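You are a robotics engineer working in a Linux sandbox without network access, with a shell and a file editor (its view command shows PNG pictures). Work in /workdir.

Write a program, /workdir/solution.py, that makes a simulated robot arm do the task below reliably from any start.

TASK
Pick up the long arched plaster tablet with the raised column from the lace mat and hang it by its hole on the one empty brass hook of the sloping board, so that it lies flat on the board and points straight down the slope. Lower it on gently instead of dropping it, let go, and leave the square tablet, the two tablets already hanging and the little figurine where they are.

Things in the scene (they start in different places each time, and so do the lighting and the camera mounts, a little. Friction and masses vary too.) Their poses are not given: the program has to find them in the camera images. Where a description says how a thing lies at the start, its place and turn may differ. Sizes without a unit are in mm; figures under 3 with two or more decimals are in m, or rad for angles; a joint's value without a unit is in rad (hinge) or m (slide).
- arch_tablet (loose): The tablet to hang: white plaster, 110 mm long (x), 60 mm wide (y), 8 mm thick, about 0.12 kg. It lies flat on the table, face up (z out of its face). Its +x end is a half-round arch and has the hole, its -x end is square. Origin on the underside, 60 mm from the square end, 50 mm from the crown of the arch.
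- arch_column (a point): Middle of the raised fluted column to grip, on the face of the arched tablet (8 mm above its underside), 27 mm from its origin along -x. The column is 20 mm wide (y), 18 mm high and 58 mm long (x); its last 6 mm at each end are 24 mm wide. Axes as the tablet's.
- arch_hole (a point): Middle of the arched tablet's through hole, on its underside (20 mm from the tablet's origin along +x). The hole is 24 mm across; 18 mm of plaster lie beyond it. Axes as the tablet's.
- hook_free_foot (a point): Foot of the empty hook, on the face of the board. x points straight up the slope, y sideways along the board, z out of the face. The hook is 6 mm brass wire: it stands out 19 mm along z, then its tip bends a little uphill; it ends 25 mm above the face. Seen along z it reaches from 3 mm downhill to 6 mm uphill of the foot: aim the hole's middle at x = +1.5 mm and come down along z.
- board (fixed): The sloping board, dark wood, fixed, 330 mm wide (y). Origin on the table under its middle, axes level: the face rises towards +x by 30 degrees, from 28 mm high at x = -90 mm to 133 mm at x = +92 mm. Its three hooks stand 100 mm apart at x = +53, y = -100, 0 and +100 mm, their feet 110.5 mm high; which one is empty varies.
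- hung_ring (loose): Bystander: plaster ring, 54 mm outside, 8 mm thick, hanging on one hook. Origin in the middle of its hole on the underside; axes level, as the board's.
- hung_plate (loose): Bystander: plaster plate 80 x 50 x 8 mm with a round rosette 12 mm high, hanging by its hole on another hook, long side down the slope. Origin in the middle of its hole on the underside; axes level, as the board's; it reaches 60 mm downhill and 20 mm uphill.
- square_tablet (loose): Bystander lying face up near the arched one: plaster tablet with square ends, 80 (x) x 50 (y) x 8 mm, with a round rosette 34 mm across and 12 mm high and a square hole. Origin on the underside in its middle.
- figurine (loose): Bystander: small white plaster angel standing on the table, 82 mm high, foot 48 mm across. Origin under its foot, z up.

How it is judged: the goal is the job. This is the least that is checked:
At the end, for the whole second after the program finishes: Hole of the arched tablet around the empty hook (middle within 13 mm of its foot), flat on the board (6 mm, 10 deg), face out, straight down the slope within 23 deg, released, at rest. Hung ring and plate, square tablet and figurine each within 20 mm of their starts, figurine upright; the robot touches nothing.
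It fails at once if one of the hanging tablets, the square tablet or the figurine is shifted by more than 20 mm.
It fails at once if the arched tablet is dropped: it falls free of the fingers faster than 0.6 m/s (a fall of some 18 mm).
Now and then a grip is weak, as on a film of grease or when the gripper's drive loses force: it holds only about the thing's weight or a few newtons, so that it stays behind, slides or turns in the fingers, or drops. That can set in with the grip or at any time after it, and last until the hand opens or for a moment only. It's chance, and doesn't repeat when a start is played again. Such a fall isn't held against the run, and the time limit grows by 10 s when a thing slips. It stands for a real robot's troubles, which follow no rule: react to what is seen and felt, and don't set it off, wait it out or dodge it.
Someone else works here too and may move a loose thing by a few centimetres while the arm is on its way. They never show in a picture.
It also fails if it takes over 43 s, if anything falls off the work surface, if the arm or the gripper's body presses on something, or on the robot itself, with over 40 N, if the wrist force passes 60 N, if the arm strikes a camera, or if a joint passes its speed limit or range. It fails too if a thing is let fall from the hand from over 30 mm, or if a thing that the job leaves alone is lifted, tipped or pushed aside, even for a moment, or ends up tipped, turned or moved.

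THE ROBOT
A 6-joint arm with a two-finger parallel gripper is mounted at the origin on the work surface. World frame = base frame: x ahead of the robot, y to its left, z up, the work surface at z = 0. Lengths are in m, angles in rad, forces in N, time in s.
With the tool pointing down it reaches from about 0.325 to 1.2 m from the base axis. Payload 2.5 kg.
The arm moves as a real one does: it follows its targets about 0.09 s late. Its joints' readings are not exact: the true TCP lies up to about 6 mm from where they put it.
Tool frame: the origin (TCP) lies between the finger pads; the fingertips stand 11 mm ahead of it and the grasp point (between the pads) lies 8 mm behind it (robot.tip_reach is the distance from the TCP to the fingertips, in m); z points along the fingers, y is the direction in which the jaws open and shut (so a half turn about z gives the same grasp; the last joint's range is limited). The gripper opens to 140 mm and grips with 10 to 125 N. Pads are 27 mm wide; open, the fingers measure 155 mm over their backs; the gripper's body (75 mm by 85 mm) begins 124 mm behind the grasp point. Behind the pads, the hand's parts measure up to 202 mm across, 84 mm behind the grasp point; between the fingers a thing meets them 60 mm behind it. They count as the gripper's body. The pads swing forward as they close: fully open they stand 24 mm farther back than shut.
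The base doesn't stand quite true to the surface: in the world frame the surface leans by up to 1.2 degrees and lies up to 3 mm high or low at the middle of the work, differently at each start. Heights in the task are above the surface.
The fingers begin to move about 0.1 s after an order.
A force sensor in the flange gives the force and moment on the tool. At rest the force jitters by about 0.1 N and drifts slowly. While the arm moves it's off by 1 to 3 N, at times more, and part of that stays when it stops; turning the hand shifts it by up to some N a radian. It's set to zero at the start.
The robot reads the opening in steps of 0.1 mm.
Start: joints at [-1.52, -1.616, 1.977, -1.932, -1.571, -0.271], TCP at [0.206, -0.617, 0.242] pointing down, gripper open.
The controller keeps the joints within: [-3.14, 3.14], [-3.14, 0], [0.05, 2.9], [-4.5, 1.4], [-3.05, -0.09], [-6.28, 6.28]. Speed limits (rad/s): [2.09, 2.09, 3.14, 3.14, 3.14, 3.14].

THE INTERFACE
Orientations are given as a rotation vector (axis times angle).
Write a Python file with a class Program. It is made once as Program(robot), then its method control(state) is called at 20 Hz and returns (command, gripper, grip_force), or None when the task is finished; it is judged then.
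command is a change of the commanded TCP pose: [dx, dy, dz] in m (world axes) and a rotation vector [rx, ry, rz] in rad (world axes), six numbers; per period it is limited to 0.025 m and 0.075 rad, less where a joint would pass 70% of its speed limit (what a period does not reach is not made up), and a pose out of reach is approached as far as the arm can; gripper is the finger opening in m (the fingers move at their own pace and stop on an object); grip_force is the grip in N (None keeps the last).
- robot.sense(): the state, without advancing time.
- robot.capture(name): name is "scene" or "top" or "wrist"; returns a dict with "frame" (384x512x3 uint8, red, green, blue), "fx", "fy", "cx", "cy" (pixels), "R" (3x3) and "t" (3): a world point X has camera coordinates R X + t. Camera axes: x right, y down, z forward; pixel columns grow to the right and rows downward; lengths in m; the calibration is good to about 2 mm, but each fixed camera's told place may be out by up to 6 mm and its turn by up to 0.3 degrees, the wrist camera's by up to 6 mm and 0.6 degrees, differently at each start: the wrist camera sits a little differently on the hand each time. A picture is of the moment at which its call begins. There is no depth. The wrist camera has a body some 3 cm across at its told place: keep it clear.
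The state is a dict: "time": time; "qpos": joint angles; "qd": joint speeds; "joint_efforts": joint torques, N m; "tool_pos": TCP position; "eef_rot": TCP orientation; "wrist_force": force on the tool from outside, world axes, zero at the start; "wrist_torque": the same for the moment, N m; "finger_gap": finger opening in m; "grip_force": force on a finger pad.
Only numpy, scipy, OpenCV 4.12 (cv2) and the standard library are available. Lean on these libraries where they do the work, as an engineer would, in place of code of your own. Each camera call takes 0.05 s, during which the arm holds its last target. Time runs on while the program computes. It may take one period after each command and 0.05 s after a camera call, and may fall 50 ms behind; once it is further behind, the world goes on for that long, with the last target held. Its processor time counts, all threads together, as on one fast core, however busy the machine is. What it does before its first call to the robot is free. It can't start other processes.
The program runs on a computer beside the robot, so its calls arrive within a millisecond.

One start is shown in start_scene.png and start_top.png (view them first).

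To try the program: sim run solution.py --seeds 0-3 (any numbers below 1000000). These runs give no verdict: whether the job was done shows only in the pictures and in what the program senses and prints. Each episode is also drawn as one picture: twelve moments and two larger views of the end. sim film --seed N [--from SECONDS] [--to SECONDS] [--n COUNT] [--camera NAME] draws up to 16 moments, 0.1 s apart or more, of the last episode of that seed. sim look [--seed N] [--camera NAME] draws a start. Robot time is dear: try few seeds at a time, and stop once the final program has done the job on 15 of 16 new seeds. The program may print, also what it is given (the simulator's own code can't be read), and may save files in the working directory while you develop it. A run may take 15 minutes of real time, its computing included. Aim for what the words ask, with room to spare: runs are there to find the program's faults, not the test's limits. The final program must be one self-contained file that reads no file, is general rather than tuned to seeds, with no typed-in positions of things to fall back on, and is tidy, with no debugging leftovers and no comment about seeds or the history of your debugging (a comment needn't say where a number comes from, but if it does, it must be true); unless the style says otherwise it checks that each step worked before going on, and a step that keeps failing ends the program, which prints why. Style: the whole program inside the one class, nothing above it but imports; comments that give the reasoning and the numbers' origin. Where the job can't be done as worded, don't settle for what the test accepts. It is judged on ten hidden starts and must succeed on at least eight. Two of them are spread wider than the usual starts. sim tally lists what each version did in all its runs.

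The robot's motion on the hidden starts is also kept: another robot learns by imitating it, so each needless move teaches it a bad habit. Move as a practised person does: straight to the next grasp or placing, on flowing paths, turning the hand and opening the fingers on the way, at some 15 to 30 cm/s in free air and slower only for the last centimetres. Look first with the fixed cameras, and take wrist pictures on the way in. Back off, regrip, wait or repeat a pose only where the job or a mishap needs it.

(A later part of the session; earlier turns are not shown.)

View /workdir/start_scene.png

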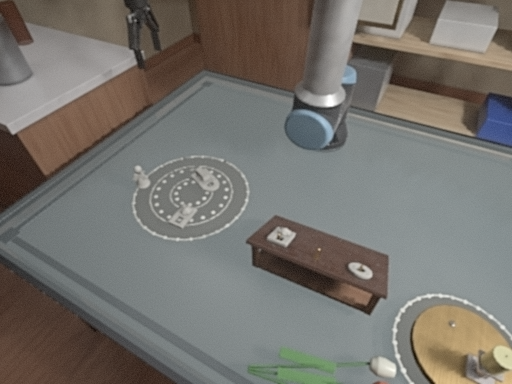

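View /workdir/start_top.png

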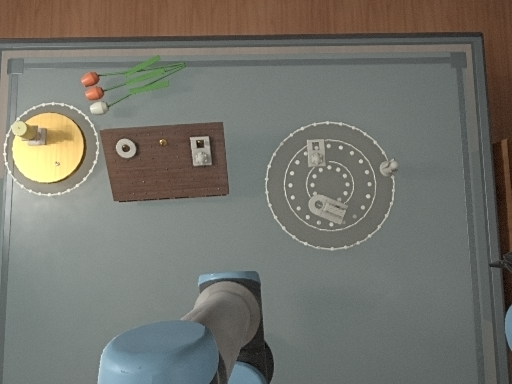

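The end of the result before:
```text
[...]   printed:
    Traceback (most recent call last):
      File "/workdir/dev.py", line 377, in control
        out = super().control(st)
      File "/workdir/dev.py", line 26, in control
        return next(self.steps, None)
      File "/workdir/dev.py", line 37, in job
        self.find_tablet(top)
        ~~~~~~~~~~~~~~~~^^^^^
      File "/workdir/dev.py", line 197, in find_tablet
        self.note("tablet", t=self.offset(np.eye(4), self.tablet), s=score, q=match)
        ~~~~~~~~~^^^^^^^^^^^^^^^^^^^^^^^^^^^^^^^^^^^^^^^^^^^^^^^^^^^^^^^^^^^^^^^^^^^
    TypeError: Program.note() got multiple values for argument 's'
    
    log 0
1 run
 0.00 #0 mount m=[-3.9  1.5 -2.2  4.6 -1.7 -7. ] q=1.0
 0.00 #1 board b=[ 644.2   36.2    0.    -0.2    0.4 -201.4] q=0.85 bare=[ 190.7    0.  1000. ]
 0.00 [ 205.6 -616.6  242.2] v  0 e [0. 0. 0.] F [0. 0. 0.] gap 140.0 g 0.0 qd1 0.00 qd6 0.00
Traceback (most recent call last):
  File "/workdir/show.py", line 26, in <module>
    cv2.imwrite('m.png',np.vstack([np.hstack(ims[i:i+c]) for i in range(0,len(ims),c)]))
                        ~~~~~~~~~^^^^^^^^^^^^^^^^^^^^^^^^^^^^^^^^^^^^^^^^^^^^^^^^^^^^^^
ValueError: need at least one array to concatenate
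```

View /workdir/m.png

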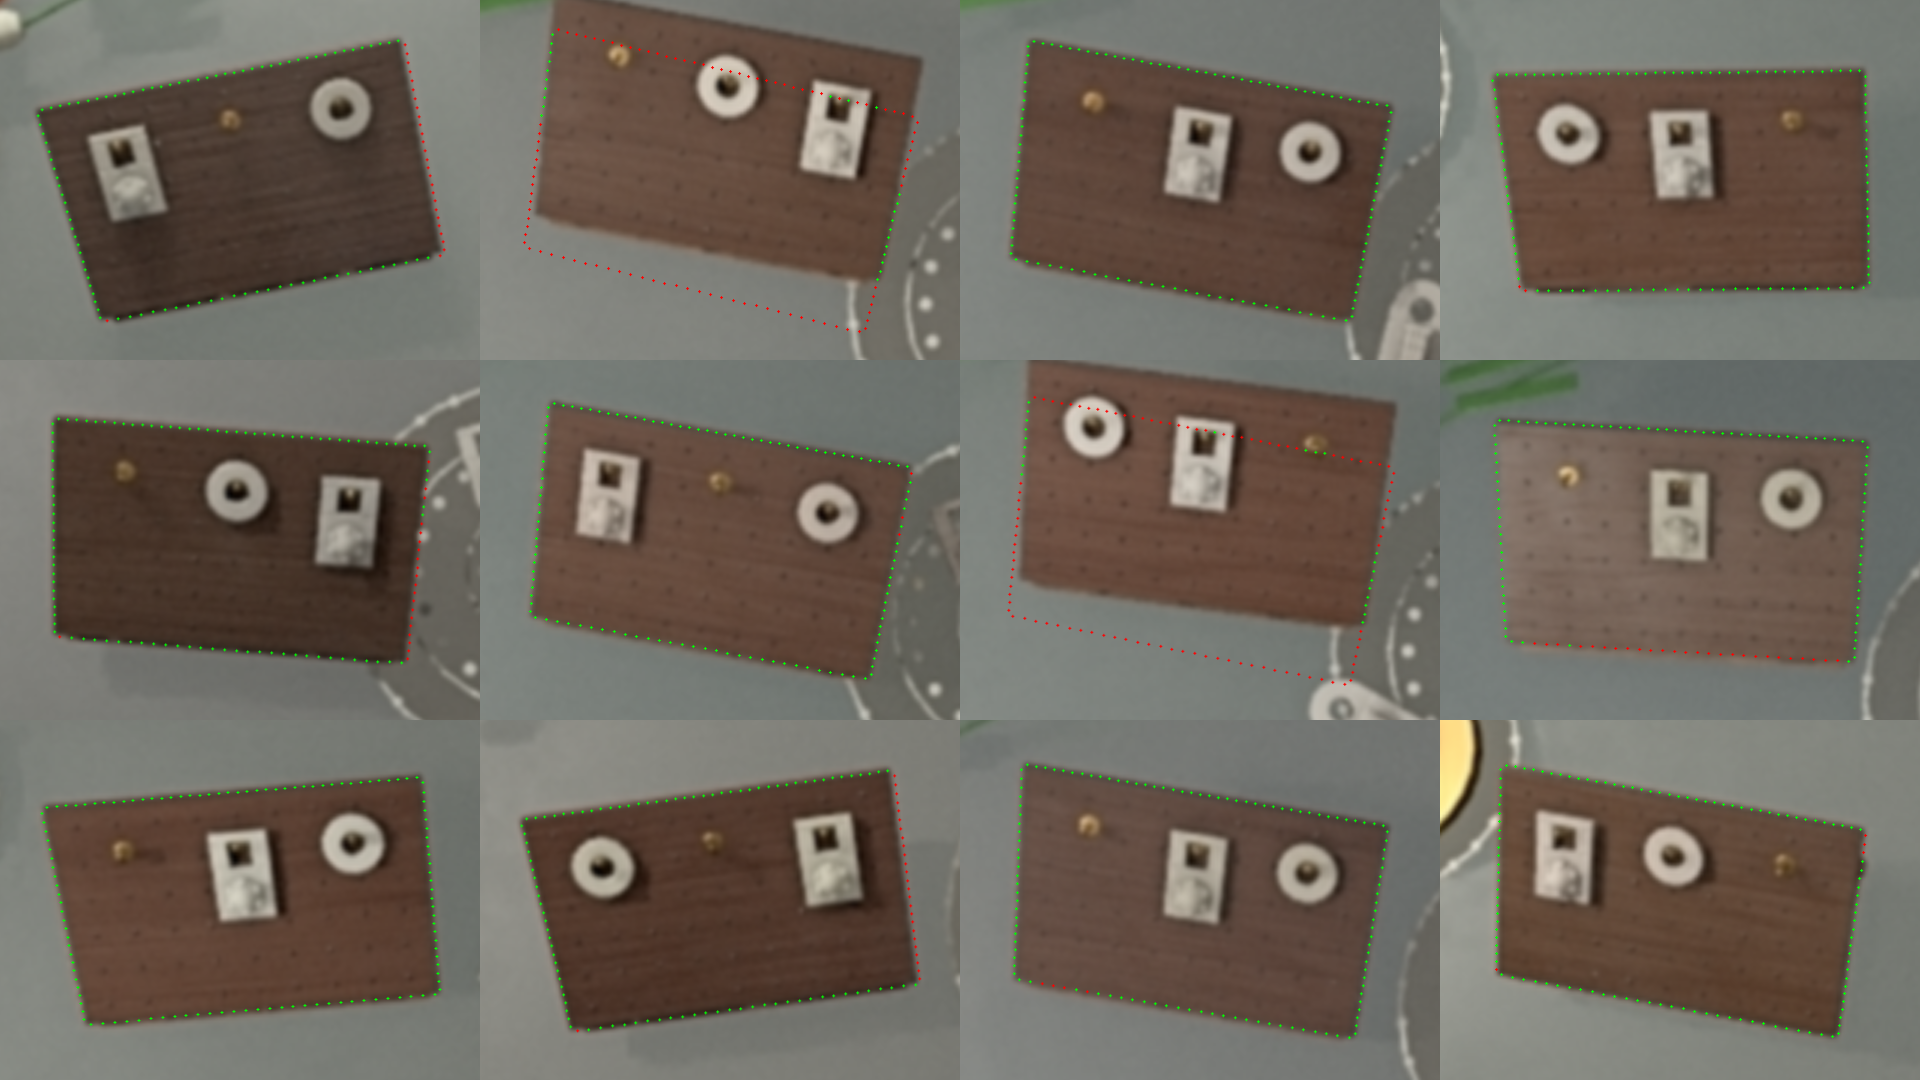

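```bash
cd /workdir; sed -i 's/def note(s, what, \*\*k)/def note(s, what, \/, **k)/' devtail.py; cat solution.py devtail.py > dev.py; sim run dev.py --seeds 0; python3 show.py 1 ns;  python3 show.py 1 i
```

View /workdir/m.png

```text
seed 0: ran (12.85 s, 0.45 s of it while the program computed)
  peaks (forces smoothed over 0.04 s; joint_speed as a share of its limit): {'wrist_N': 29.68, 'joint_speed': 0.54}
  printed:
    log 1
seed 0 drawn, picture: /workdir/pics/film_14_0.png
1 run
 0.00 #0 mount m=[-3.9  1.5 -2.2  4.6 -1.7 -7. ] q=1.0
 0.00 #1 board b=[ 644.2   36.2    0.    -0.2    0.4 -201.4] q=0.85 bare=[ 190.7    0.  1000. ]
 0.00 #1 tablet t=[ 450.2 -286.1    0.    -0.     0.  2130.7] s=0.95 q=1.0
 3.45 #2 track d=[  0.8   7.4  -3.8  -1.    3.1 -11.3] s=0.91 q=0.96
 3.70 #3 track d=[  1.    7.3  -4.4  -2.5   6.1 -12.1] s=0.93 q=0.88
 3.95 #4 track d=[  1.2   7.3  -4.9  -2.6   8.1 -13.5] s=0.83 q=0.83
 4.20 #5 track d=[ 1.1  7.1 -4.9 -3.3 10.6 -8.9] s=0.76 q=0.82
 4.45 #6 track d=[ 0.9  5.4 -8.7 -2.3 12.1 65.1] s=0.72 q=0.61
 4.70 #7 track d=[ 0.9  5.5 -9.  -1.3 11.  58.7] s=0.72 q=0.66
 5.55 #8 held d=[ 1.7 -0.3  2.  -0.4 17.6 -1.1] q=0.8
 5.70 #9 held d=[ 1.7 -0.4  2.  -0.1 21.4 -1.8] q=0.82
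 5.70 #9 hook d=[ 0.  0.  0. -0. -0. -0.] q=0.0
 5.95 #10 held d=[ 1.6 -0.4  1.9 -0.6 32.7 -3.6] q=0.82
 5.95 #10 hook d=[ 0.  0.  0. -0. -0. -0.] q=0.0
 6.20 #11 held d=[ 1.6 -0.4  1.9 -1.6 41.3 -4. ] q=0.83
 6.20 #11 hook d=[-1.6 -4.  -1.   1.1 -0.7  1.8] q=0.75
 8.20 #12 held d=[ 1.2 -0.   3.  -3.  48.3 -1.5] q=0.78
 8.20 #12 hook d=[-7.3 -6.   1.3 10.   5.3 -6.7] q=0.82
 8.45 #13 held d=[ 1.   0.   3.3 -3.  63.1 -0. ] q=0.77
 8.45 #13 hook d=[-7.5 -6.7  1.5  8.3 -0.6 -6.6] q=0.8
 8.70 #14 held d=[ 1.  -0.   3.4 -4.5 71.2  0.6] q=0.77
 8.70 #14 hook d=[-7.5 -7.   1.8 10.7  0.7 -6.2] q=0.74
 8.95 #15 held d=[ 1.  -0.1  3.2 -5.3 76.4 -0. ] q=0.8
 8.95 #15 hook d=[-7.4 -6.7  1.   2.5  0.6 -7.1] q=0.71
 9.35 #16 held d=[ 1.  -0.1  3.1 -5.9 75.7 -0.9] q=0.77
 9.35 #16 hook d=[-7.4 -7.1  2.5  3.2  0.9 -7.4] q=0.68
 9.45 #17 held d=[ 1.  -0.1  3.1 -6.3 75.2 -1.2] q=0.76
 9.45 #17 hook d=[-7.5 -7.2  2.7  1.2  0.7 -7.5] q=0.72
 9.70 #18 held d=[ 1.  -0.1  3.3 -6.7 73.1 -1.5] q=0.78
 9.70 #18 hook d=[-7.4 -7.3  2.5 10.   1.6 -6.8] q=0.71
 9.95 #18 creep
10.00 #18 touch h=[-18.1   0.    6.6  -2.8  -1.9  -0.4]
10.00 #19 held d=[ 0.4 -0.1  2.3 -6.9 79.9 -2. ] q=0.78
10.00 #19 hook d=[-7.2 -6.3 -1.1  0.5 -1.  -7.4] q=0.82
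 0.00 [ 205.6 -616.6  242.2] v  0 e [0. 0. 0.] F [0. 0. 0.] gap 140.0 g 0.0 qd1 0.00 qd6 0.00
 0.60 [ 205.6 -616.6  242.2] v  0 e [ 1.2  1.4 -0.3] F [-0.  -0.2  0.1] gap 140.0 g 0.0 qd1 0.00 qd6 -0.00
 0.65 [ 205.7 -616.6  242.2] v  3 e [ 2.3  2.8 -0.6] F [-0.6 -0.3  0.4] gap 140.0 g 0.0 qd1 0.01 qd6 0.00
 0.70 [ 206.2 -615.9  242.1] v 18 e [ 4.3  5.2 -1.2] F [-1.1 -0.4 -0.3] gap 130.1 g 0.0 qd1 0.03 qd6 0.01
 0.75 [ 207.3 -614.6  241.7] v 35 e [ 7.1  8.6 -2. ] F [-1.6 -1.1  0.2] gap 117.7 g 0.0 qd1 0.05 qd6 -0.00
 0.80 [ 209.3 -612.3  241.2] v 61 e [10.1 12.2 -2.8] F [-1.9 -0.7 -0.4] gap 105.2 g 0.0 qd1 0.08 qd6 -0.06
 0.85 [ 212.4 -608.6  240.4] v 98 e [12.9 15.7 -3.7] F [-1.  -2.3  0.4] gap 92.6 g 0.0 qd1 0.13 qd6 -0.21
 0.90 [ 216.6 -603.4  239.1] v137 e [14.3 17.3 -4.1] F [-2.2 -1.6 -0.7] gap 80.2 g 0.0 qd1 0.17 qd6 -0.47
 0.95 [ 221.9 -597.1  237.6] v166 e [13.8 16.7 -4.1] F [-2.  -1.6 -0.9] gap 67.6 g 0.0 qd1 0.20 qd6 -0.80
 1.00 [ 227.5 -590.3  236. ] v179 e [12.2 14.8 -3.7] F [-0.8  0.8 -1.4] gap 55.2 g 0.0 qd1 0.20 qd6 -1.04
 1.05 [ 232.7 -584.   234.5] v166 e [10.8 13.1 -3.3] F [-1.6  0.9 -0. ] gap 46.4 g 0.0 qd1 0.18 qd6 -1.14
 1.10 [ 237.2 -578.5  233.1] v144 e [10.1 12.2 -3.2] F [-2.1  0.3 -0.7] gap 46.0 g 0.0 qd1 0.16 qd6 -1.17
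 1.15 [ 241.3 -573.7  231.9] v128 e [ 9.8 11.9 -3.2] F [-2.1  0.1 -0.2] gap 46.0 g 0.0 qd1 0.15 qd6 -1.16
 1.20 [ 245.1 -569.1  230.7] v123 e [ 9.7 11.8 -3.2] F [-2.1  1.2 -0.8] gap 46.0 g 0.0 qd1 0.15 qd6 -1.15
 1.25 [ 248.8 -564.5  229.4] v121 e [ 9.7 11.8 -3.3] F [-4.5 -0.5  0.2] gap 46.0 g 0.0 qd1 0.15 qd6 -1.15
 1.30 [ 252.6 -560.   228.2] v120 e [ 9.7 11.8 -3.3] F [-6.2 -0.7 -0.2] gap 46.0 g 0.0 qd1 0.15 qd6 -1.15
 1.35 [ 256.4 -555.5  226.9] v120 e [ 9.7 11.8 -3.4] F [-5.6  0.1 -1.8] gap 46.0 g 0.0 qd1 0.15 qd6 -1.15
 1.40 [ 260.1 -551.   225.7] v120 e [ 9.7 11.8 -3.4] F [-5.3  1.3 -0.9] gap 46.0 g 0.0 qd1 0.15 qd6 -1.15
 1.45 [ 263.9 -546.4  224.4] v120 e [ 9.7 11.7 -3.5] F [-5.9 -2.6 -0.2] gap 46.0 g 0.0 qd1 0.15 qd6 -1.14
 1.50 [ 267.6 -541.9  223.1] v120 e [ 9.7 11.7 -3.5] F [-5.9  0.1 -0.2] gap 46.0 g 0.0 qd1 0.15 qd6 -1.14
 1.55 [ 271.3 -537.4  221.7] v121 e [ 9.7 11.7 -3.6] F [-6.9 -0.8  0.1] gap 46.0 g 0.0 qd1 0.16 qd6 -1.14
 1.60 [ 275.1 -532.9  220.3] v120 e [ 9.7 11.7 -3.7] F [-6.9 -0.4  0.1] gap 46.0 g 0.0 qd1 0.16 qd6 -1.14
 1.65 [ 278.8 -528.4  219. ] v121 e [ 9.7 11.7 -3.7] F [-6.6 -1.1  0.8] gap 46.0 g 0.0 qd1 0.16 qd6 -1.14
 1.70 [ 282.6 -523.9  217.6] v120 e [ 9.6 11.7 -3.8] F [-8.  -2.8 -0.2] gap 46.0 g 0.0 qd1 0.16 qd6 -1.14
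 1.75 [ 286.3 -519.4  216.1] v120 e [ 9.6 11.7 -3.9] F [-7.9 -1.9 -0.9] gap 46.0 g 0.0 qd1 0.16 qd6 -1.13
 1.80 [ 290.  -514.9  214.6] v121 e [ 9.6 11.7 -3.9] F [-9.1 -3.1 -0.5] gap 46.0 g 0.0 qd1 0.16 qd6 -1.13
 1.85 [ 293.7 -510.4  213.1] v120 e [ 9.6 11.7 -4. ] F [-7.6 -4.3 -0.7] gap 46.0 g 0.0 qd1 0.16 qd6 -1.13
 1.90 [ 297.5 -505.9  211.6] v120 e [ 9.6 11.6 -4.1] F [-8.1 -4.8 -0. ] gap 46.0 g 0.0 qd1 0.17 qd6 -1.13
 1.95 [ 301.2 -501.5  210.1] v120 e [ 9.6 11.6 -4.2] F [-7.2 -4.5 -0.8] gap 46.0 g 0.0 qd1 0.17 qd6 -1.13
 2.00 [ 304.9 -497.   208.5] v120 e [ 9.6 11.6 -4.3] F [-9.3 -5.5 -0.1] gap 46.0 g 0.0 qd1 0.17 qd6 -1.13
 2.05 [ 308.6 -492.5  206.9] v121 e [ 9.5 11.6 -4.3] F [-7.6 -5.7  0.1] gap 46.0 g 0.0 qd1 0.17 qd6 -1.13
 2.10 [ 312.3 -488.1  205.3] v120 e [ 9.5 11.6 -4.4] F [-10.   -6.3   0.8] gap 46.0 g 0.0 qd1 0.17 qd6 -1.12
 2.15 [ 316.  -483.6  203.6] v120 e [ 9.5 11.5 -4.5] F [-10.4  -5.7  -0.8] gap 46.0 g 0.0 qd1 0.17 qd6 -1.12
 2.20 [ 319.7 -479.2  201.9] v120 e [ 9.5 11.5 -4.6] F [-11.3  -7.5   0.2] gap 46.0 g 0.0 qd1 0.17 qd6 -1.12
 2.25 [ 323.3 -474.8  200.1] v120 e [ 9.5 11.5 -4.7] F [-9.2 -7.9  1.1] gap 46.0 g 0.0 qd1 0.18 qd6 -1.12
 2.30 [ 327.  -470.3  198.4] v120 e [ 9.5 11.5 -4.8] F [-9.8 -6.8  0.9] gap 46.0 g 0.0 qd1 0.18 qd6 -1.12
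 2.35 [ 330.7 -465.9  196.6] v120 e [ 9.5 11.5 -4.9] F [-9.2 -9.  -0.9] gap 46.0 g 0.0 qd1 0.18 qd6 -1.12
 2.40 [ 334.3 -461.5  194.7] v121 e [ 9.4 11.4 -5. ] F [-9.4 -9.3 -1.1] gap 46.0 g 0.0 qd1 0.18 qd6 -1.12
 2.45 [ 338.  -457.1  192.8] v120 e [ 9.4 11.4 -5.1] F [-9.5 -8.6 -0.4] gap 46.0 g 0.0 qd1 0.18 qd6 -1.12
 2.50 [ 341.6 -452.7  190.9] v120 e [ 9.4 11.4 -5.2] F [ -9.7 -10.5  -0.7] gap 46.0 g 0.0 qd1 0.18 qd6 -1.12
 2.55 [ 345.3 -448.3  188.9] v121 e [ 9.3 11.3 -5.3] F [ -9.  -10.8  -0.1] gap 46.0 g 0.0 qd1 0.18 qd6 -1.11
 2.60 [ 348.9 -444.   186.9] v120 e [ 9.3 11.3 -5.4] F [ -9.3 -12.3  -0.4] gap 46.0 g 0.0 qd1 0.18 qd6 -1.11
 2.65 [ 352.5 -439.6  184.9] v120 e [ 9.3 11.3 -5.5] F [ -7.9 -11.7   0.1] gap 46.0 g 0.0 qd1 0.18 qd6 -1.11
 2.70 [ 356.1 -435.3  182.8] v120 e [ 9.3 11.2 -5.7] F [ -8.5 -11.1  -1.3] gap 46.0 g 0.0 qd1 0.18 qd6 -1.11
 2.75 [ 359.7 -431.   180.6] v120 e [ 9.2 11.2 -5.8] F [ -7.3 -11.3  -1.2] gap 46.0 g 0.0 qd1 0.19 qd6 -1.11
 2.80 [ 363.2 -426.7  178.4] v120 e [ 9.2 11.2 -6. ] F [ -6.5 -13.   -1.4] gap 46.0 g 0.0 qd1 0.19 qd6 -1.11
 2.85 [ 366.8 -422.4  176.2] v120 e [ 9.2 11.1 -6.1] F [ -6.9 -14.6   0.8] gap 46.0 g 0.0 qd1 0.19 qd6 -1.11
 2.90 [ 370.4 -418.1  173.9] v120 e [ 9.1 11.1 -6.3] F [ -6.1 -14.4   0.6] gap 46.0 g 0.0 qd1 0.19 qd6 -1.11
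 2.95 [ 373.9 -413.8  171.5] v120 e [ 9.1 11.  -6.4] F [ -5.7 -13.6   1.1] gap 46.0 g 0.0 qd1 0.19 qd6 -1.11
 3.00 [ 377.4 -409.6  169.1] v120 e [ 9.  11.  -6.6] F [ -6.9 -16.3   0.5] gap 46.0 g 0.0 qd1 0.19 qd6 -1.11
 3.05 [ 380.9 -405.4  166.6] v121 e [ 9.  10.9 -6.7] F [ -5.3 -15.6   1.1] gap 46.0 g 0.0 qd1 0.19 qd6 -1.11
 3.10 [ 384.4 -401.2  164.1] v120 e [ 8.9 10.8 -6.9] F [ -4.2 -13.2   0.7] gap 46.0 g 0.0 qd1 0.19 qd6 -1.11
 3.15 [ 387.9 -397.   161.5] v121 e [ 8.9 10.8 -7.1] F [ -4.3 -14.8  -0.6] gap 46.0 g 0.0 qd1 0.19 qd6 -1.11
 3.20 [ 391.3 -392.8  158.8] v120 e [ 9.1 11.1 -7.6] F [ -5.  -15.8  -0. ] gap 46.0 g 0.0 qd1 0.19 qd6 -1.11
 3.25 [ 394.7 -388.7  156. ] v121 e [ 9.9 12.  -8.6] F [ -3.7 -15.8   1. ] gap 46.0 g 0.0 qd1 0.19 qd6 -1.09
 3.30 [ 398.3 -384.4  153.1] v127 e [ 11.4  13.8 -10.3] F [ -3.5 -16.3  -0.4] gap 46.0 g 0.0 qd1 0.21 qd6 -1.07
 3.35 [ 402.4 -379.7  149.7] v141 e [ 13.3  16.2 -12.9] F [ -3.9 -17.9   1. ] gap 46.0 g 0.0 qd1 0.24 qd6 -1.02
 3.40 [ 407.  -374.2  145.4] v168 e [ 18.8  23.  -20.2] F [ -4.1 -16.9   1.7] gap 46.0 g 0.0 qd1 0.28 qd6 -0.90
 3.45 [ 412.7 -367.5  139.9] v207 e [ 21.2  27.6 -29.5] F [ -4.8 -17.6   4.2] gap 46.0 g 0.0 qd1 0.38 qd6 -0.61
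 3.55 [ 424.5 -352.2  126. ] v239 e [ 13.8  18.8 -25.7] F [ -3.1 -17.6   1.3] gap 46.0 g 0.0 qd1 0.26 qd6 0.07
 3.60 [ 430.4 -346.   117.9] v236 e [ 11.7  17.9 -27.2] F [ -1.7 -15.8   0. ] gap 46.0 g 0.0 qd1 0.34 qd6 0.34
 3.65 [ 435.6 -338.3  107. ] v285 e [ 11.3  16.5 -29.1] F [ -1.7 -14.2  -1.3] gap 46.0 g 0.0 qd1 0.30 qd6 0.32
 3.70 [ 439.9 -331.7   96.5] v263 e [ 10.3  14.3 -29.9] F [ -1.7 -15.7   1.4] gap 46.0 g 0.0 qd1 0.27 qd6 0.29
 3.80 [ 446.  -322.    78.8] v210 e [  5.7   6.7 -19. ] F [ -1.8 -15.6   1.8] gap 46.0 g 0.0 qd1 0.12 qd6 0.13
 3.85 [ 448.7 -319.7   72.1] v153 e [  4.1   5.9 -18.4] F [ -0.  -15.8   1.3] gap 46.0 g 0.0 qd1 0.14 qd6 0.16
 3.90 [ 450.7 -316.9   64.3] v170 e [  3.5   4.9 -18.5] F [ -0.7 -15.4  -1.7] gap 46.0 g 0.0 qd1 0.10 qd6 0.12
 3.95 [ 452.1 -314.7   57.4] v149 e [  2.8   3.8 -18.3] F [ -1.6 -14.4   0.1] gap 46.0 g 0.0 qd1 0.08 qd6 0.09
 4.05 [ 453.7 -311.9   46.4] v114 e [  1.5   1.5 -11.2] F [ -1.6 -14.6   0.7] gap 46.0 g 0.0 qd1 0.03 qd6 0.04
 4.10 [ 454.6 -311.4   42.4] v 83 e [  0.8   1.5 -10.6] F [ -0.8 -15.9   0.4] gap 46.0 g 0.0 qd1 0.03 qd6 0.05
 4.15 [ 455.  -310.7   37.8] v 93 e [  0.7   1.1 -10.4] F [ -1.1 -15.3  -0.4] gap 46.0 g 0.0 qd1 0.02 qd6 0.03
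 4.20 [ 455.2 -310.2   33.8] v 81 e [  0.6   0.7 -10. ] F [ -0.9 -15.4   1. ] gap 46.0 g 0.0 qd1 0.02 qd6 0.02
 4.30 [ 455.4 -309.5   27.7] v 61 e [ 0.4  0.1 -6. ] F [ -1.  -15.2   0.4] gap 46.0 g 0.0 qd1 0.01 qd6 0.00
 4.35 [ 455.7 -309.5   25.5] v 44 e [ 0.2  0.3 -5.6] F [ -1.4 -16.1  -0.8] gap 46.0 g 0.0 qd1 0.01 qd6 -0.01
 4.40 [ 455.8 -309.4   23.1] v 49 e [ 0.1  0.1 -4.5] F [ -2.2 -15.   -0.3] gap 46.0 g 0.0 qd1 0.00 qd6 -0.01
 4.45 [ 455.8 -309.3   21. ] v 41 e [ 1.   0.5 -3.8] F [ -1.  -14.8  -0.7] gap 46.0 g 0.0 qd1 0.00 qd6 -0.01
 4.55 [ 455.8 -309.1   18.7] v 24 e [ 1.6  0.8 -2.2] F [ -1.3 -15.    0.6] gap 46.0 g 0.0 qd1 0.01 qd6 -0.10
 4.60 [ 456.4 -309.    17.9] v 19 e [ 1.5  0.8 -2. ] F [ -0.9 -15.1   0.4] gap 46.0 g 0.0 qd1 0.03 qd6 -0.28
 4.65 [ 457.  -308.6   17. ] v 23 e [ 1.2  0.7 -1.5] F [ -1.  -15.3  -0.2] gap 46.0 g 0.0 qd1 0.03 qd6 -0.26
 4.70 [ 457.6 -308.3   16.3] v 19 e [ 0.8  0.4 -1.1] F [ -1.4 -15.4   0.4] gap 46.0 g 0.0 qd1 0.02 qd6 -0.20
 4.80 [ 458.1 -307.9   15.5] v 10 e [ 0.4  0.1 -0.6] F [ -1.3 -15.3  -0. ] gap 46.0 g 0.1 qd1 0.01 qd6 -0.05
 4.85 [ 458.3 -308.    15.3] v  5 e [ 0.2  0.2 -0.4] F [ -2.2 -15.6   4. ] gap 46.0 g 2.1 qd1 0.01 qd6 -0.05
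 4.90 [ 458.5 -308.1   15.3] v  6 e [-0.1  0.3 -0.4] F [ -2.6 -14.5   8.1] gap 46.0 g 4.0 qd1 0.01 qd6 -0.03
 4.95 [ 458.7 -308.1   15.2] v  3 e [-0.2  0.3 -0.4] F [ -2.6 -14.2   7.9] gap 46.0 g 4.0 qd1 0.00 qd6 -0.01
 5.00 [ 459.4 -308.5   15.7] v 18 e [-0.9  0.7 -0.8] F [  5.2 -10.6  24.1] gap 36.5 g 14.3 qd1 0.00 qd6 -0.01
 5.05 [ 459.6 -309.4   16.3] v 23 e [-1.1  1.6 -1.4] F [ -5.8 -21.   25.2] gap 24.2 g 15.4 qd1 -0.00 qd6 0.00
 5.10 [ 459.7 -309.8   16.6] v  9 e [-1.2  2.  -1.7] F [ -3.3 -17.4  21.8] gap 18.6 g 40.9 qd1 -0.00 qd6 -0.00
 5.15 [ 459.7 -309.7   16.6] v  0 e [-1.2  1.9 -1.7] F [ -3.1 -17.7  24.4] gap 18.6 g 41.6 qd1 -0.00 qd6 -0.00
 5.20 [ 459.7 -309.7   16.6] v  0 e [-1.2  1.9 -1.7] F [ -3.1 -17.6  24.1] gap 18.6 g 41.6 qd1 0.00 qd6 0.00
 5.25 [ 459.7 -309.7   16.6] v  0 e [-1.2  1.9 -1.7] F [ -3.1 -18.   24.3] gap 18.6 g 41.6 qd1 0.00 qd6 -0.00
 5.30 [ 459.7 -309.7   16.6] v  0 e [-1.2  1.9 -1.7] F [ -2.8 -17.5  24.2] gap 18.6 g 41.6 qd1 -0.00 qd6 -0.00
 5.35 [ 459.7 -309.7   16.6] v  0 e [-1.2  1.9 -1.7] F [ -2.7 -17.4  24.8] gap 18.6 g 41.6 qd1 0.00 qd6 0.00
 5.40 [ 459.7 -309.8   16.6] v  0 e [-1.2  2.  -1.7] F [ -3.  -17.5  24.2] gap 18.6 g 41.6 qd1 0.00 qd6 -0.00
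 5.45 [ 459.7 -309.8   16.6] v  0 e [-1.2  2.  -1.7] F [ -2.9 -17.6  24.5] gap 18.6 g 41.6 qd1 0.00 qd6 -0.00
 5.50 [ 459.7 -309.8   16.6] v  0 e [-1.2  2.  -1.7] F [ -3.  -17.7  24.1] gap 18.6 g 41.6 qd1 -0.00 qd6 0.00
 5.55 [ 459.7 -309.7   16.6] v  0 e [-1.2  1.9 -1.7] F [ -2.8 -17.9  24.7] gap 18.6 g 41.6 qd1 0.00 qd6 -0.00
 5.65 [ 459.7 -309.7   16.6] v  0 e [-1.2  2.   0.9] F [ -3.  -17.6  24.6] gap 18.6 g 41.6 qd1 0.00 qd6 -0.00
 5.70 [ 459.7 -309.7   16.7] v  3 e [-1.1  2.   6.1] F [  0.3 -18.9  12.4] gap 18.6 g 39.3 qd1 0.00 qd6 0.00
 5.80 [ 458.6 -307.9   17.6] v 23 e [ 0.   0.5 11.2] F [ -0.7 -15.1  -3.7] gap 18.5 g 37.1 qd1 -0.00 qd6 -0.00
 5.85 [ 458.2 -307.5   20.3] v 54 e [ 0.6  0.6 16.4] F [ -0.6 -15.1  -4. ] gap 18.5 g 37.1 qd1 -0.00 qd6 -0.00
 5.90 [ 458.3 -307.1   25.2] v 99 e [ 1.2  2.1 26.4] F [ -1.  -16.9  -2.5] gap 18.5 g 37.1 qd1 0.00 qd6 0.00
 5.95 [ 458.4 -306.7   32.2] v141 e [ 2.4  5.5 37.9] F [  0.5 -16.1  -5.1] gap 18.5 g 37.0 qd1 0.02 qd6 0.02
 6.05 [ 459.6 -305.4   50.5] v183 e [ 2.6  8.2 32.9] F [ -0.7 -17.7  -5.7] gap 18.5 g 37.0 qd1 0.03 qd6 0.03
 6.10 [ 459.8 -302.6   60.9] v216 e [ 4.2 10.6 35.4] F [ -1.1 -14.4  -3.4] gap 18.5 g 37.1 qd1 0.09 qd6 0.08
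 6.15 [ 461.2 -299.2   74.6] v284 e [ 6.4 17.1 39.7] F [ -1.6 -15.4  -0.5] gap 18.5 g 37.1 qd1 0.12 qd6 0.11
 6.20 [ 463.1 -294.6   88.4] v293 e [ 8.4 23.8 41.7] F [ -1.7 -18.3  -3.2] gap 18.5 g 37.1 qd1 0.19 qd6 0.24
 6.30 [ 467.9 -283.6  112.9] v274 e [ 6.5 20.8 25.8] F [ -1.9 -20.8  -3.4] gap 18.5 g 37.1 qd1 0.13 qd6 0.44
 6.35 [ 469.8 -276.3  122.4] v243 e [ 7.2 21.2 23.2] F [ -1.9 -16.3  -0.8] gap 18.5 g 37.1 qd1 0.19 qd6 1.03
 6.40 [ 472.8 -268.1  132.8] v272 e [ 6.7 20.2 18.3] F [ -1.8 -15.1  -1.2] gap 18.5 g 37.2 qd1 0.18 qd6 1.25
 6.45 [ 475.7 -260.1  141.3] v239 e [ 6.5 19.7 14.8] F [ -2.  -14.4  -0.7] gap 18.5 g 37.2 qd1 0.16 qd6 1.37
 6.50 [ 478.3 -252.5  147.8] v207 e [ 6.6 19.8 12.8] F [ -4.7 -16.   -1.8] gap 18.5 g 37.2 qd1 0.15 qd6 1.41
 6.55 [ 480.8 -245.   153.2] v192 e [ 7.  20.3 11.6] F [ -5.3 -17.   -2. ] gap 18.5 g 37.2 qd1 0.16 qd6 1.43
 6.60 [ 483.4 -237.3  157.9] v188 e [ 7.3 20.9 10.6] F [ -4.3 -16.7  -1.9] gap 18.5 g 37.2 qd1 0.18 qd6 1.45
 6.65 [ 486.2 -229.4  162.2] v189 e [ 7.6 21.5  9.6] F [ -2.5 -15.9  -2. ] gap 18.5 g 37.2 qd1 0.20 qd6 1.47
 6.70 [ 489.1 -221.3  166.2] v189 e [ 7.8 21.9  8.7] F [ -1.8 -15.3  -0.4] gap 18.5 g 37.2 qd1 0.21 qd6 1.49
 6.75 [ 492.  -213.   169.8] v190 e [ 7.9 22.3  7.8] F [ -4.8 -15.5  -1.4] gap 18.5 g 37.2 qd1 0.23 qd6 1.51
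 6.80 [ 495.  -204.5  173. ] v192 e [ 8.  22.6  6.9] F [ -6.  -15.3  -2.5] gap 18.5 g 37.2 qd1 0.24 qd6 1.53
 6.85 [ 498.1 -195.8  175.8] v192 e [ 8.1 22.8  6.2] F [ -3.9 -14.7  -0.5] gap 18.5 g 37.2 qd1 0.26 qd6 1.54
 6.90 [ 501.2 -187.1  178.4] v192 e [ 8.2 23.   5.4] F [ -7.  -14.6   0.9] gap 18.5 g 37.2 qd1 0.27 qd6 1.55
 6.95 [ 504.3 -178.3  180.6] v192 e [ 8.2 23.2  4.7] F [ -7.1 -14.1  -1.3] gap 18.5 g 37.2 qd1 0.28 qd6 1.57
 7.00 [ 507.5 -169.4  182.6] v193 e [ 8.3 23.3  4. ] F [ -6.8 -13.5  -2. ] gap 18.5 g 37.2 qd1 0.30 qd6 1.58
 7.05 [ 510.7 -160.5  184.3] v193 e [ 8.3 23.4  3.4] F [ -7.1 -14.3  -1.3] gap 18.5 g 37.2 qd1 0.31 qd6 1.59
 7.10 [ 513.9 -151.5  185.7] v193 e [ 8.4 23.4  2.9] F [ -6.9 -12.1  -1.4] gap 18.5 g 37.2 qd1 0.32 qd6 1.60
 7.15 [ 517.1 -142.5  186.9] v193 e [ 8.4 23.5  2.4] F [ -6.8 -11.6  -0.8] gap 18.5 g 37.2 qd1 0.33 qd6 1.61
 7.20 [ 520.3 -133.4  187.9] v193 e [ 8.4 23.6  1.9] F [ -8.4 -11.8  -2.7] gap 18.5 g 37.2 qd1 0.34 qd6 1.63
 7.25 [ 523.5 -124.4  188.7] v193 e [ 8.4 23.6  1.4] F [ -8.7 -11.3  -4.8] gap 18.5 g 37.2 qd1 0.35 qd6 1.64
 7.30 [ 526.8 -115.3  189.3] v193 e [ 8.4 23.6  0.9] F [ -8.3 -11.8  -4.1] gap 18.5 g 37.2 qd1 0.36 qd6 1.65
 7.35 [ 530.  -106.2  189.7] v193 e [ 8.4 23.6  0.6] F [ -7.  -11.   -2.2] gap 18.5 g 37.2 qd1 0.37 qd6 1.65
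 7.40 [533.2 -97.2 190. ] v192 e [ 8.5 23.6  0.3] F [-8.9 -9.9 -2. ] gap 18.5 g 37.2 qd1 0.38 qd6 1.66
 7.45 [536.5 -88.1 190.1] v193 e [ 8.5 23.6  0. ] F [-9.1 -8.3 -4.1] gap 18.5 g 37.2 qd1 0.39 qd6 1.67
 7.50 [539.7 -79.  190.1] v193 e [ 8.6 23.6 -0.1] F [-8.9 -8.8 -3.5] gap 18.5 g 37.2 qd1 0.41 qd6 1.68
 7.55 [543.  -69.9 190. ] v193 e [ 8.7 23.5 -0.2] F [-7.5 -8.2 -4.6] gap 18.5 g 37.2 qd1 0.42 qd6 1.68
 7.60 [546.3 -60.8 189.8] v193 e [ 8.7 23.5 -0.3] F [-8.4 -8.1 -5.5] gap 18.5 g 37.2 qd1 0.42 qd6 1.69
 7.65 [549.6 -51.7 189.7] v193 e [ 8.8 23.5 -0.5] F [-9.9 -8.8 -4.9] gap 18.5 g 37.2 qd1 0.43 qd6 1.70
 7.70 [553.  -42.7 189.5] v193 e [ 8.9 23.4 -0.7] F [-8.8 -6.6 -6. ] gap 18.5 g 37.2 qd1 0.44 qd6 1.70
 7.75 [556.4 -33.7 189.2] v193 e [ 9.  23.4 -1. ] F [-9.7 -6.8 -4.1] gap 18.5 g 37.2 qd1 0.45 qd6 1.70
 7.80 [559.9 -24.7 188.8] v193 e [ 9.1 23.4 -1.2] F [-8.  -5.6 -4.6] gap 18.5 g 37.2 qd1 0.46 qd6 1.71
 7.85 [563.3 -15.7 188.3] v193 e [ 9.3 23.3 -1.4] F [-7.  -5.8 -4.3] gap 18.5 g 37.2 qd1 0.47 qd6 1.71
 7.90 [566.8  -6.7 187.8] v193 e [ 9.4 23.2 -1.6] F [-7.9 -3.9 -3.9] gap 18.5 g 37.2 qd1 0.47 qd6 1.71
 7.95 [570.4   2.2 187.1] v193 e [ 9.6 23.4 -1.9] F [-8.8 -4.6 -4.1] gap 18.5 g 37.2 qd1 0.48 qd6 1.71
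 8.00 [574.1  11.1 186.4] v193 e [10.5 24.8 -2.4] F [-9.1 -5.2 -5. ] gap 18.5 g 37.2 qd1 0.49 qd6 1.70
 8.05 [577.8  20.2 185.5] v197 e [12.  27.6 -3.3] F [-8.1 -3.9 -6.3] gap 18.5 g 37.2 qd1 0.51 qd6 1.70
 8.10 [582.   30.  184.4] v214 e [13.6 30.4 -4.4] F [-7.5 -4.6 -4.2] gap 18.5 g 37.2 qd1 0.58 qd6 1.68
 8.15 [586.8  40.9 183. ] v241 e [17.7 37.6 -7. ] F [-9.3 -5.5 -5.3] gap 18.5 g 37.2 qd1 0.65 qd6 1.57
 8.20 [592.3  53.2 180.9] v272 e [18.7 39.9 -9.9] F [-10.3  -4.8  -3.8] gap 18.5 g 37.3 qd1 0.76 qd6 1.37
 8.30 [603.2  76.3 176. ] v260 e [11.5 24.7 -8.5] F [-6.7 -5.5 -3.8] gap 18.5 g 37.3 qd1 0.42 qd6 0.47
 8.35 [607.7  86.  173.1] v221 e [10.6 21.7 -9.1] F [-7.3 -4.  -4. ] gap 18.5 g 37.2 qd1 0.50 qd6 0.51
 8.40 [612.1  95.5 169.6] v221 e [ 11.6  20.4 -10.7] F [-6.2 -2.  -3.8] gap 18.5 g 37.2 qd1 0.40 qd6 0.39
 8.45 [616.1 103.5 165.9] v193 e [ 12.4  18.3 -12.4] F [-8.3 -3.  -3.8] gap 18.5 g 37.2 qd1 0.36 qd6 0.34
 8.55 [622.9 115.  159. ] v150 e [ 8.3  9.7 -9.1] F [-6.9 -3.6 -4. ] gap 18.5 g 37.2 qd1 0.17 qd6 0.15
 8.60 [626.3 118.9 156. ] v120 e [ 7.4  7.9 -9.4] F [-5.5 -3.5 -5.4] gap 18.5 g 37.2 qd1 0.20 qd6 0.19
 8.65 [629.4 122.6 152.2] v123 e [  7.7   6.5 -10.1] F [-6.2 -4.1 -6. ] gap 18.5 g 37.2 qd1 0.16 qd6 0.14
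 8.70 [632.1 125.4 148.4] v108 e [  7.7   4.9 -10.4] F [-6.8 -3.2 -4.2] gap 18.5 g 37.2 qd1 0.13 qd6 0.11
 8.80 [636.3 128.8 142.1] v 84 e [ 4.9  1.8 -6.4] F [-6.1 -2.4 -4.7] gap 18.5 g 37.2 qd1 0.04 qd6 0.03
 8.85 [638.3 129.7 139.8] v 64 e [ 4.2  1.1 -6.3] F [-6.6 -2.  -5.5] gap 18.5 g 37.2 qd1 0.03 qd6 0.03
 8.90 [640.1 130.4 137. ] v 66 e [ 4.1  0.5 -6.3] F [-6.1 -3.1 -5.7] gap 18.5 g 37.2 qd1 0.02 qd6 0.02
 8.95 [641.5 130.7 134.5] v 58 e [ 4.1  0.2 -6.3] F [-8.  -3.4 -5.1] gap 18.5 g 37.2 qd1 0.01 qd6 0.01
 9.05 [643.7 130.8 130.6] v 45 e [ 2.4  0.1 -3.3] F [-7.4 -3.7 -4.7] gap 18.5 g 37.2 qd1 0.01 qd6 0.01
 9.10 [644.7 130.9 129.2] v 36 e [ 1.7  0.1 -2.3] F [-6.6 -3.  -5.3] gap 18.5 g 37.2 qd1 0.02 qd6 0.02
 9.15 [645.5 130.9 127.9] v 30 e [ 0.9  0.1 -1. ] F [-5.8 -2.7 -5.2] gap 18.5 g 37.2 qd1 0.02 qd6 0.02
 9.20 [645.9 130.9 127. ] v 20 e [ 0.5  0.  -0.1] F [-5.9 -3.  -5.5] gap 18.5 g 37.2 qd1 0.02 qd6 0.01
 9.25 [646.1 130.9 126.6] v  9 e [0.3 0.  0.3] F [-6.3 -2.6 -4.8] gap 18.5 g 37.2 qd1 0.01 qd6 0.00
 9.30 [646.2 130.9 126.5] v  2 e [ 0.2 -0.   0.3] F [-6.2 -2.8 -4.7] gap 18.5 g 37.2 qd1 0.00 qd6 0.00
 9.35 [646.2 130.9 126.6] v  1 e [ 1.2 -0.2 -1.4] F [-6.  -2.8 -4.7] gap 18.5 g 37.2 qd1 0.00 qd6 0.00
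 9.45 [646.3 130.9 126.5] v  1 e [ 3.5 -0.7 -5.8] F [-6.6 -2.5 -3.8] gap 18.5 g 37.2 qd1 -0.00 qd6 -0.00
 9.55 [647.2 130.7 125. ] v 18 e [ 4.1 -0.9 -7. ] F [-6.9 -2.5 -3.5] gap 18.5 g 37.2 qd1 0.00 qd6 -0.00
 9.60 [648.7 130.5 122.8] v 53 e [ 4.  -1.  -7.2] F [-5.3 -3.4 -3.3] gap 18.5 g 37.2 qd1 -0.01 qd6 -0.01
 9.65 [650.3 130.1 119.8] v 68 e [ 4.2 -0.9 -7.4] F [-5.5 -3.9 -4.8] gap 18.5 g 37.2 qd1 -0.01 qd6 -0.01
 9.70 [651.7 129.7 116.9] v 65 e [ 4.3 -1.  -7.2] F [-6.1 -2.9 -5. ] gap 18.5 g 37.2 qd1 -0.01 qd6 -0.01
 9.80 [654.  129.2 112.4] v 51 e [ 2.9 -0.7 -4.3] F [-6.5 -2.2 -4.5] gap 18.5 g 37.2 qd1 -0.02 qd6 -0.01
 9.85 [655.1 129.  110.8] v 40 e [ 2.3 -0.6 -3.5] F [-5.8 -2.6 -4.3] gap 18.5 g 37.2 qd1 -0.04 qd6 -0.03
 9.90 [656.1 128.7 109. ] v 41 e [ 1.3 -0.4 -1.7] F [-7.  -2.5 -4.9] gap 18.5 g 37.2 qd1 -0.04 qd6 -0.03
 9.95 [657.1 128.4 108.2] v 26 e [ 0.6 -0.1 -1.4] F [-13.   -3.    8.5] gap 18.5 g 31.9 qd1 -0.03 qd6 -0.02
10.00 [657.6 128.3 107.9] v 11 e [ 0.1 -0.  -1. ] F [-20.8  -2.3  15.1] gap 18.5 g 43.1 qd1 -0.01 qd6 -0.01
10.10 [657.9 128.2 107.6] v  4 e [-0.2  0.  -0.7] F [-23.8  -2.2  18.4] gap 18.5 g 49.2 qd1 -0.00 qd6 -0.00
10.15 [657.9 128.2 107.6] v  1 e [-0.2  0.  -0.7] F [-24.3  -2.1  18.5] gap 18.5 g 49.5 qd1 0.00 qd6 -0.00
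10.20 [657.8 128.2 107.2] v  8 e [-0.1 -0.  -0.4] F [-6.6 -2.7 -3.6] gap 28.5 g 0.0 qd1 -0.00 qd6 0.00
10.25 [657.7 128.2 107. ] v  5 e [-0.  -0.  -0.1] F [-6.7 -3.  -3.1] gap 40.9 g 0.0 qd1 -0.00 qd6 0.00
10.30 [657.7 128.2 106.9] v  2 e [-0.   0.  -0.1] F [-6.3 -3.2 -3.2] gap 45.9 g 0.0 qd1 -0.00 qd6 0.00
10.35 [657.7 128.2 106.9] v  1 e [-0.  0. -0.] F [-6.2 -3.2 -3.4] gap 46.0 g 0.0 qd1 0.00 qd6 -0.00
10.40 [657.7 128.2 106.9] v  0 e [-0.  0. -0.] F [-6.3 -3.  -3.3] gap 46.0 g 0.0 qd1 -0.00 qd6 0.00
10.45 [657.7 128.2 106.9] v  0 e [-0.  0. -0.] F [-6.3 -2.9 -3.5] gap 46.0 g 0.0 qd1 -0.00 qd6 0.00
10.50 [657.7 128.2 106.9] v  0 e [-0.  0. -0.] F [-6.2 -2.9 -3.2] gap 46.0 g 0.0 qd1 -0.00 qd6 0.00
10.55 [657.7 128.2 106.9] v  0 e [-1.1  0.2  1.6] F [-6.1 -2.9 -3.3] gap 46.0 g 0.0 qd1 0.00 qd6 -0.00
10.60 [657.6 128.2 106.9] v  2 e [-4.3  0.8  6.5] F [-5.4 -3.2 -3.7] gap 46.0 g 0.0 qd1 0.00 qd6 0.00
10.70 [656.6 128.4 108.5] v 19 e [-6.6  1.2 10. ] F [-3.9 -3.5 -4.8] gap 46.0 g 0.0 qd1 0.00 qd6 0.01
10.75 [654.6 128.7 111. ] v 63 e [-9.   1.7 14. ] F [-5.6 -3.8 -4.3] gap 46.0 g 0.0 qd1 0.02 qd6 0.01
10.80 [651.7 129.2 115.4] v106 e [-12.7   2.4  19.5] F [-6.1 -4.2 -4.8] gap 46.0 g 0.0 qd1 0.02 qd6 0.02
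10.85 [647.8 129.9 121.2] v141 e [-14.3   2.7  21.9] F [-5.2 -3.9 -6.7] gap 46.0 g 0.0 qd1 0.03 qd6 0.03
10.95 [639.9 131.5 134. ] v151 e [-9.6  1.6 13.8] F [-3.6 -3.6 -5.9] gap 46.0 g 0.0 qd1 0.02 qd6 0.02
11.00 [636.2 132.  139.1] v127 e [-8.6  1.6 12.9] F [-5.6 -2.8 -4.8] gap 46.0 g 0.0 qd1 0.03 qd6 0.02
11.05 [632.6 132.7 144.6] v134 e [-8.5  1.5 12.6] F [-4.8 -2.4 -3.3] gap 46.0 g 0.0 qd1 0.03 qd6 0.02
11.10 [629.4 133.3 149.5] v116 e [-8.3  1.5 12.2] F [-5.7 -4.1 -4.9] gap 46.0 g 0.0 qd1 0.02 qd6 0.02
11.20 [624.7 134.2 157. ] v 89 e [-5.2  0.8  7.2] F [-6.  -2.2 -5.4] gap 46.0 g 0.0 qd1 0.01 qd6 0.01
11.25 [622.6 134.5 159.6] v 67 e [-4.6  0.8  6.8] F [-6.2 -2.4 -3.9] gap 46.0 g 0.0 qd1 0.02 qd6 0.01
11.30 [620.6 134.9 162.6] v 71 e [-4.6  0.8  6.7] F [-6.8 -3.3 -3.4] gap 46.0 g 0.0 qd1 0.01 qd6 0.01
11.35 [619.  135.2 165.1] v 62 e [-4.4  0.8  6.5] F [-6.5 -2.6 -4.2] gap 46.0 g 0.0 qd1 0.01 qd6 0.01
11.45 [616.4 135.7 169.1] v 48 e [-2.7  0.4  3.7] F [-5.5 -3.  -5.2] gap 46.0 g 0.0 qd1 0.01 qd6 0.01
11.50 [615.3 135.8 170.5] v 36 e [-1.8  0.3  2.6] F [-6.  -2.6 -5.4] gap 46.0 g 0.0 qd1 0.01 qd6 0.01
11.55 [614.3 136.  172. ] v 35 e [-0.8  0.2  1.1] F [-6.  -2.2 -3.6] gap 46.0 g 0.0 qd1 0.01 qd6 0.00
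```

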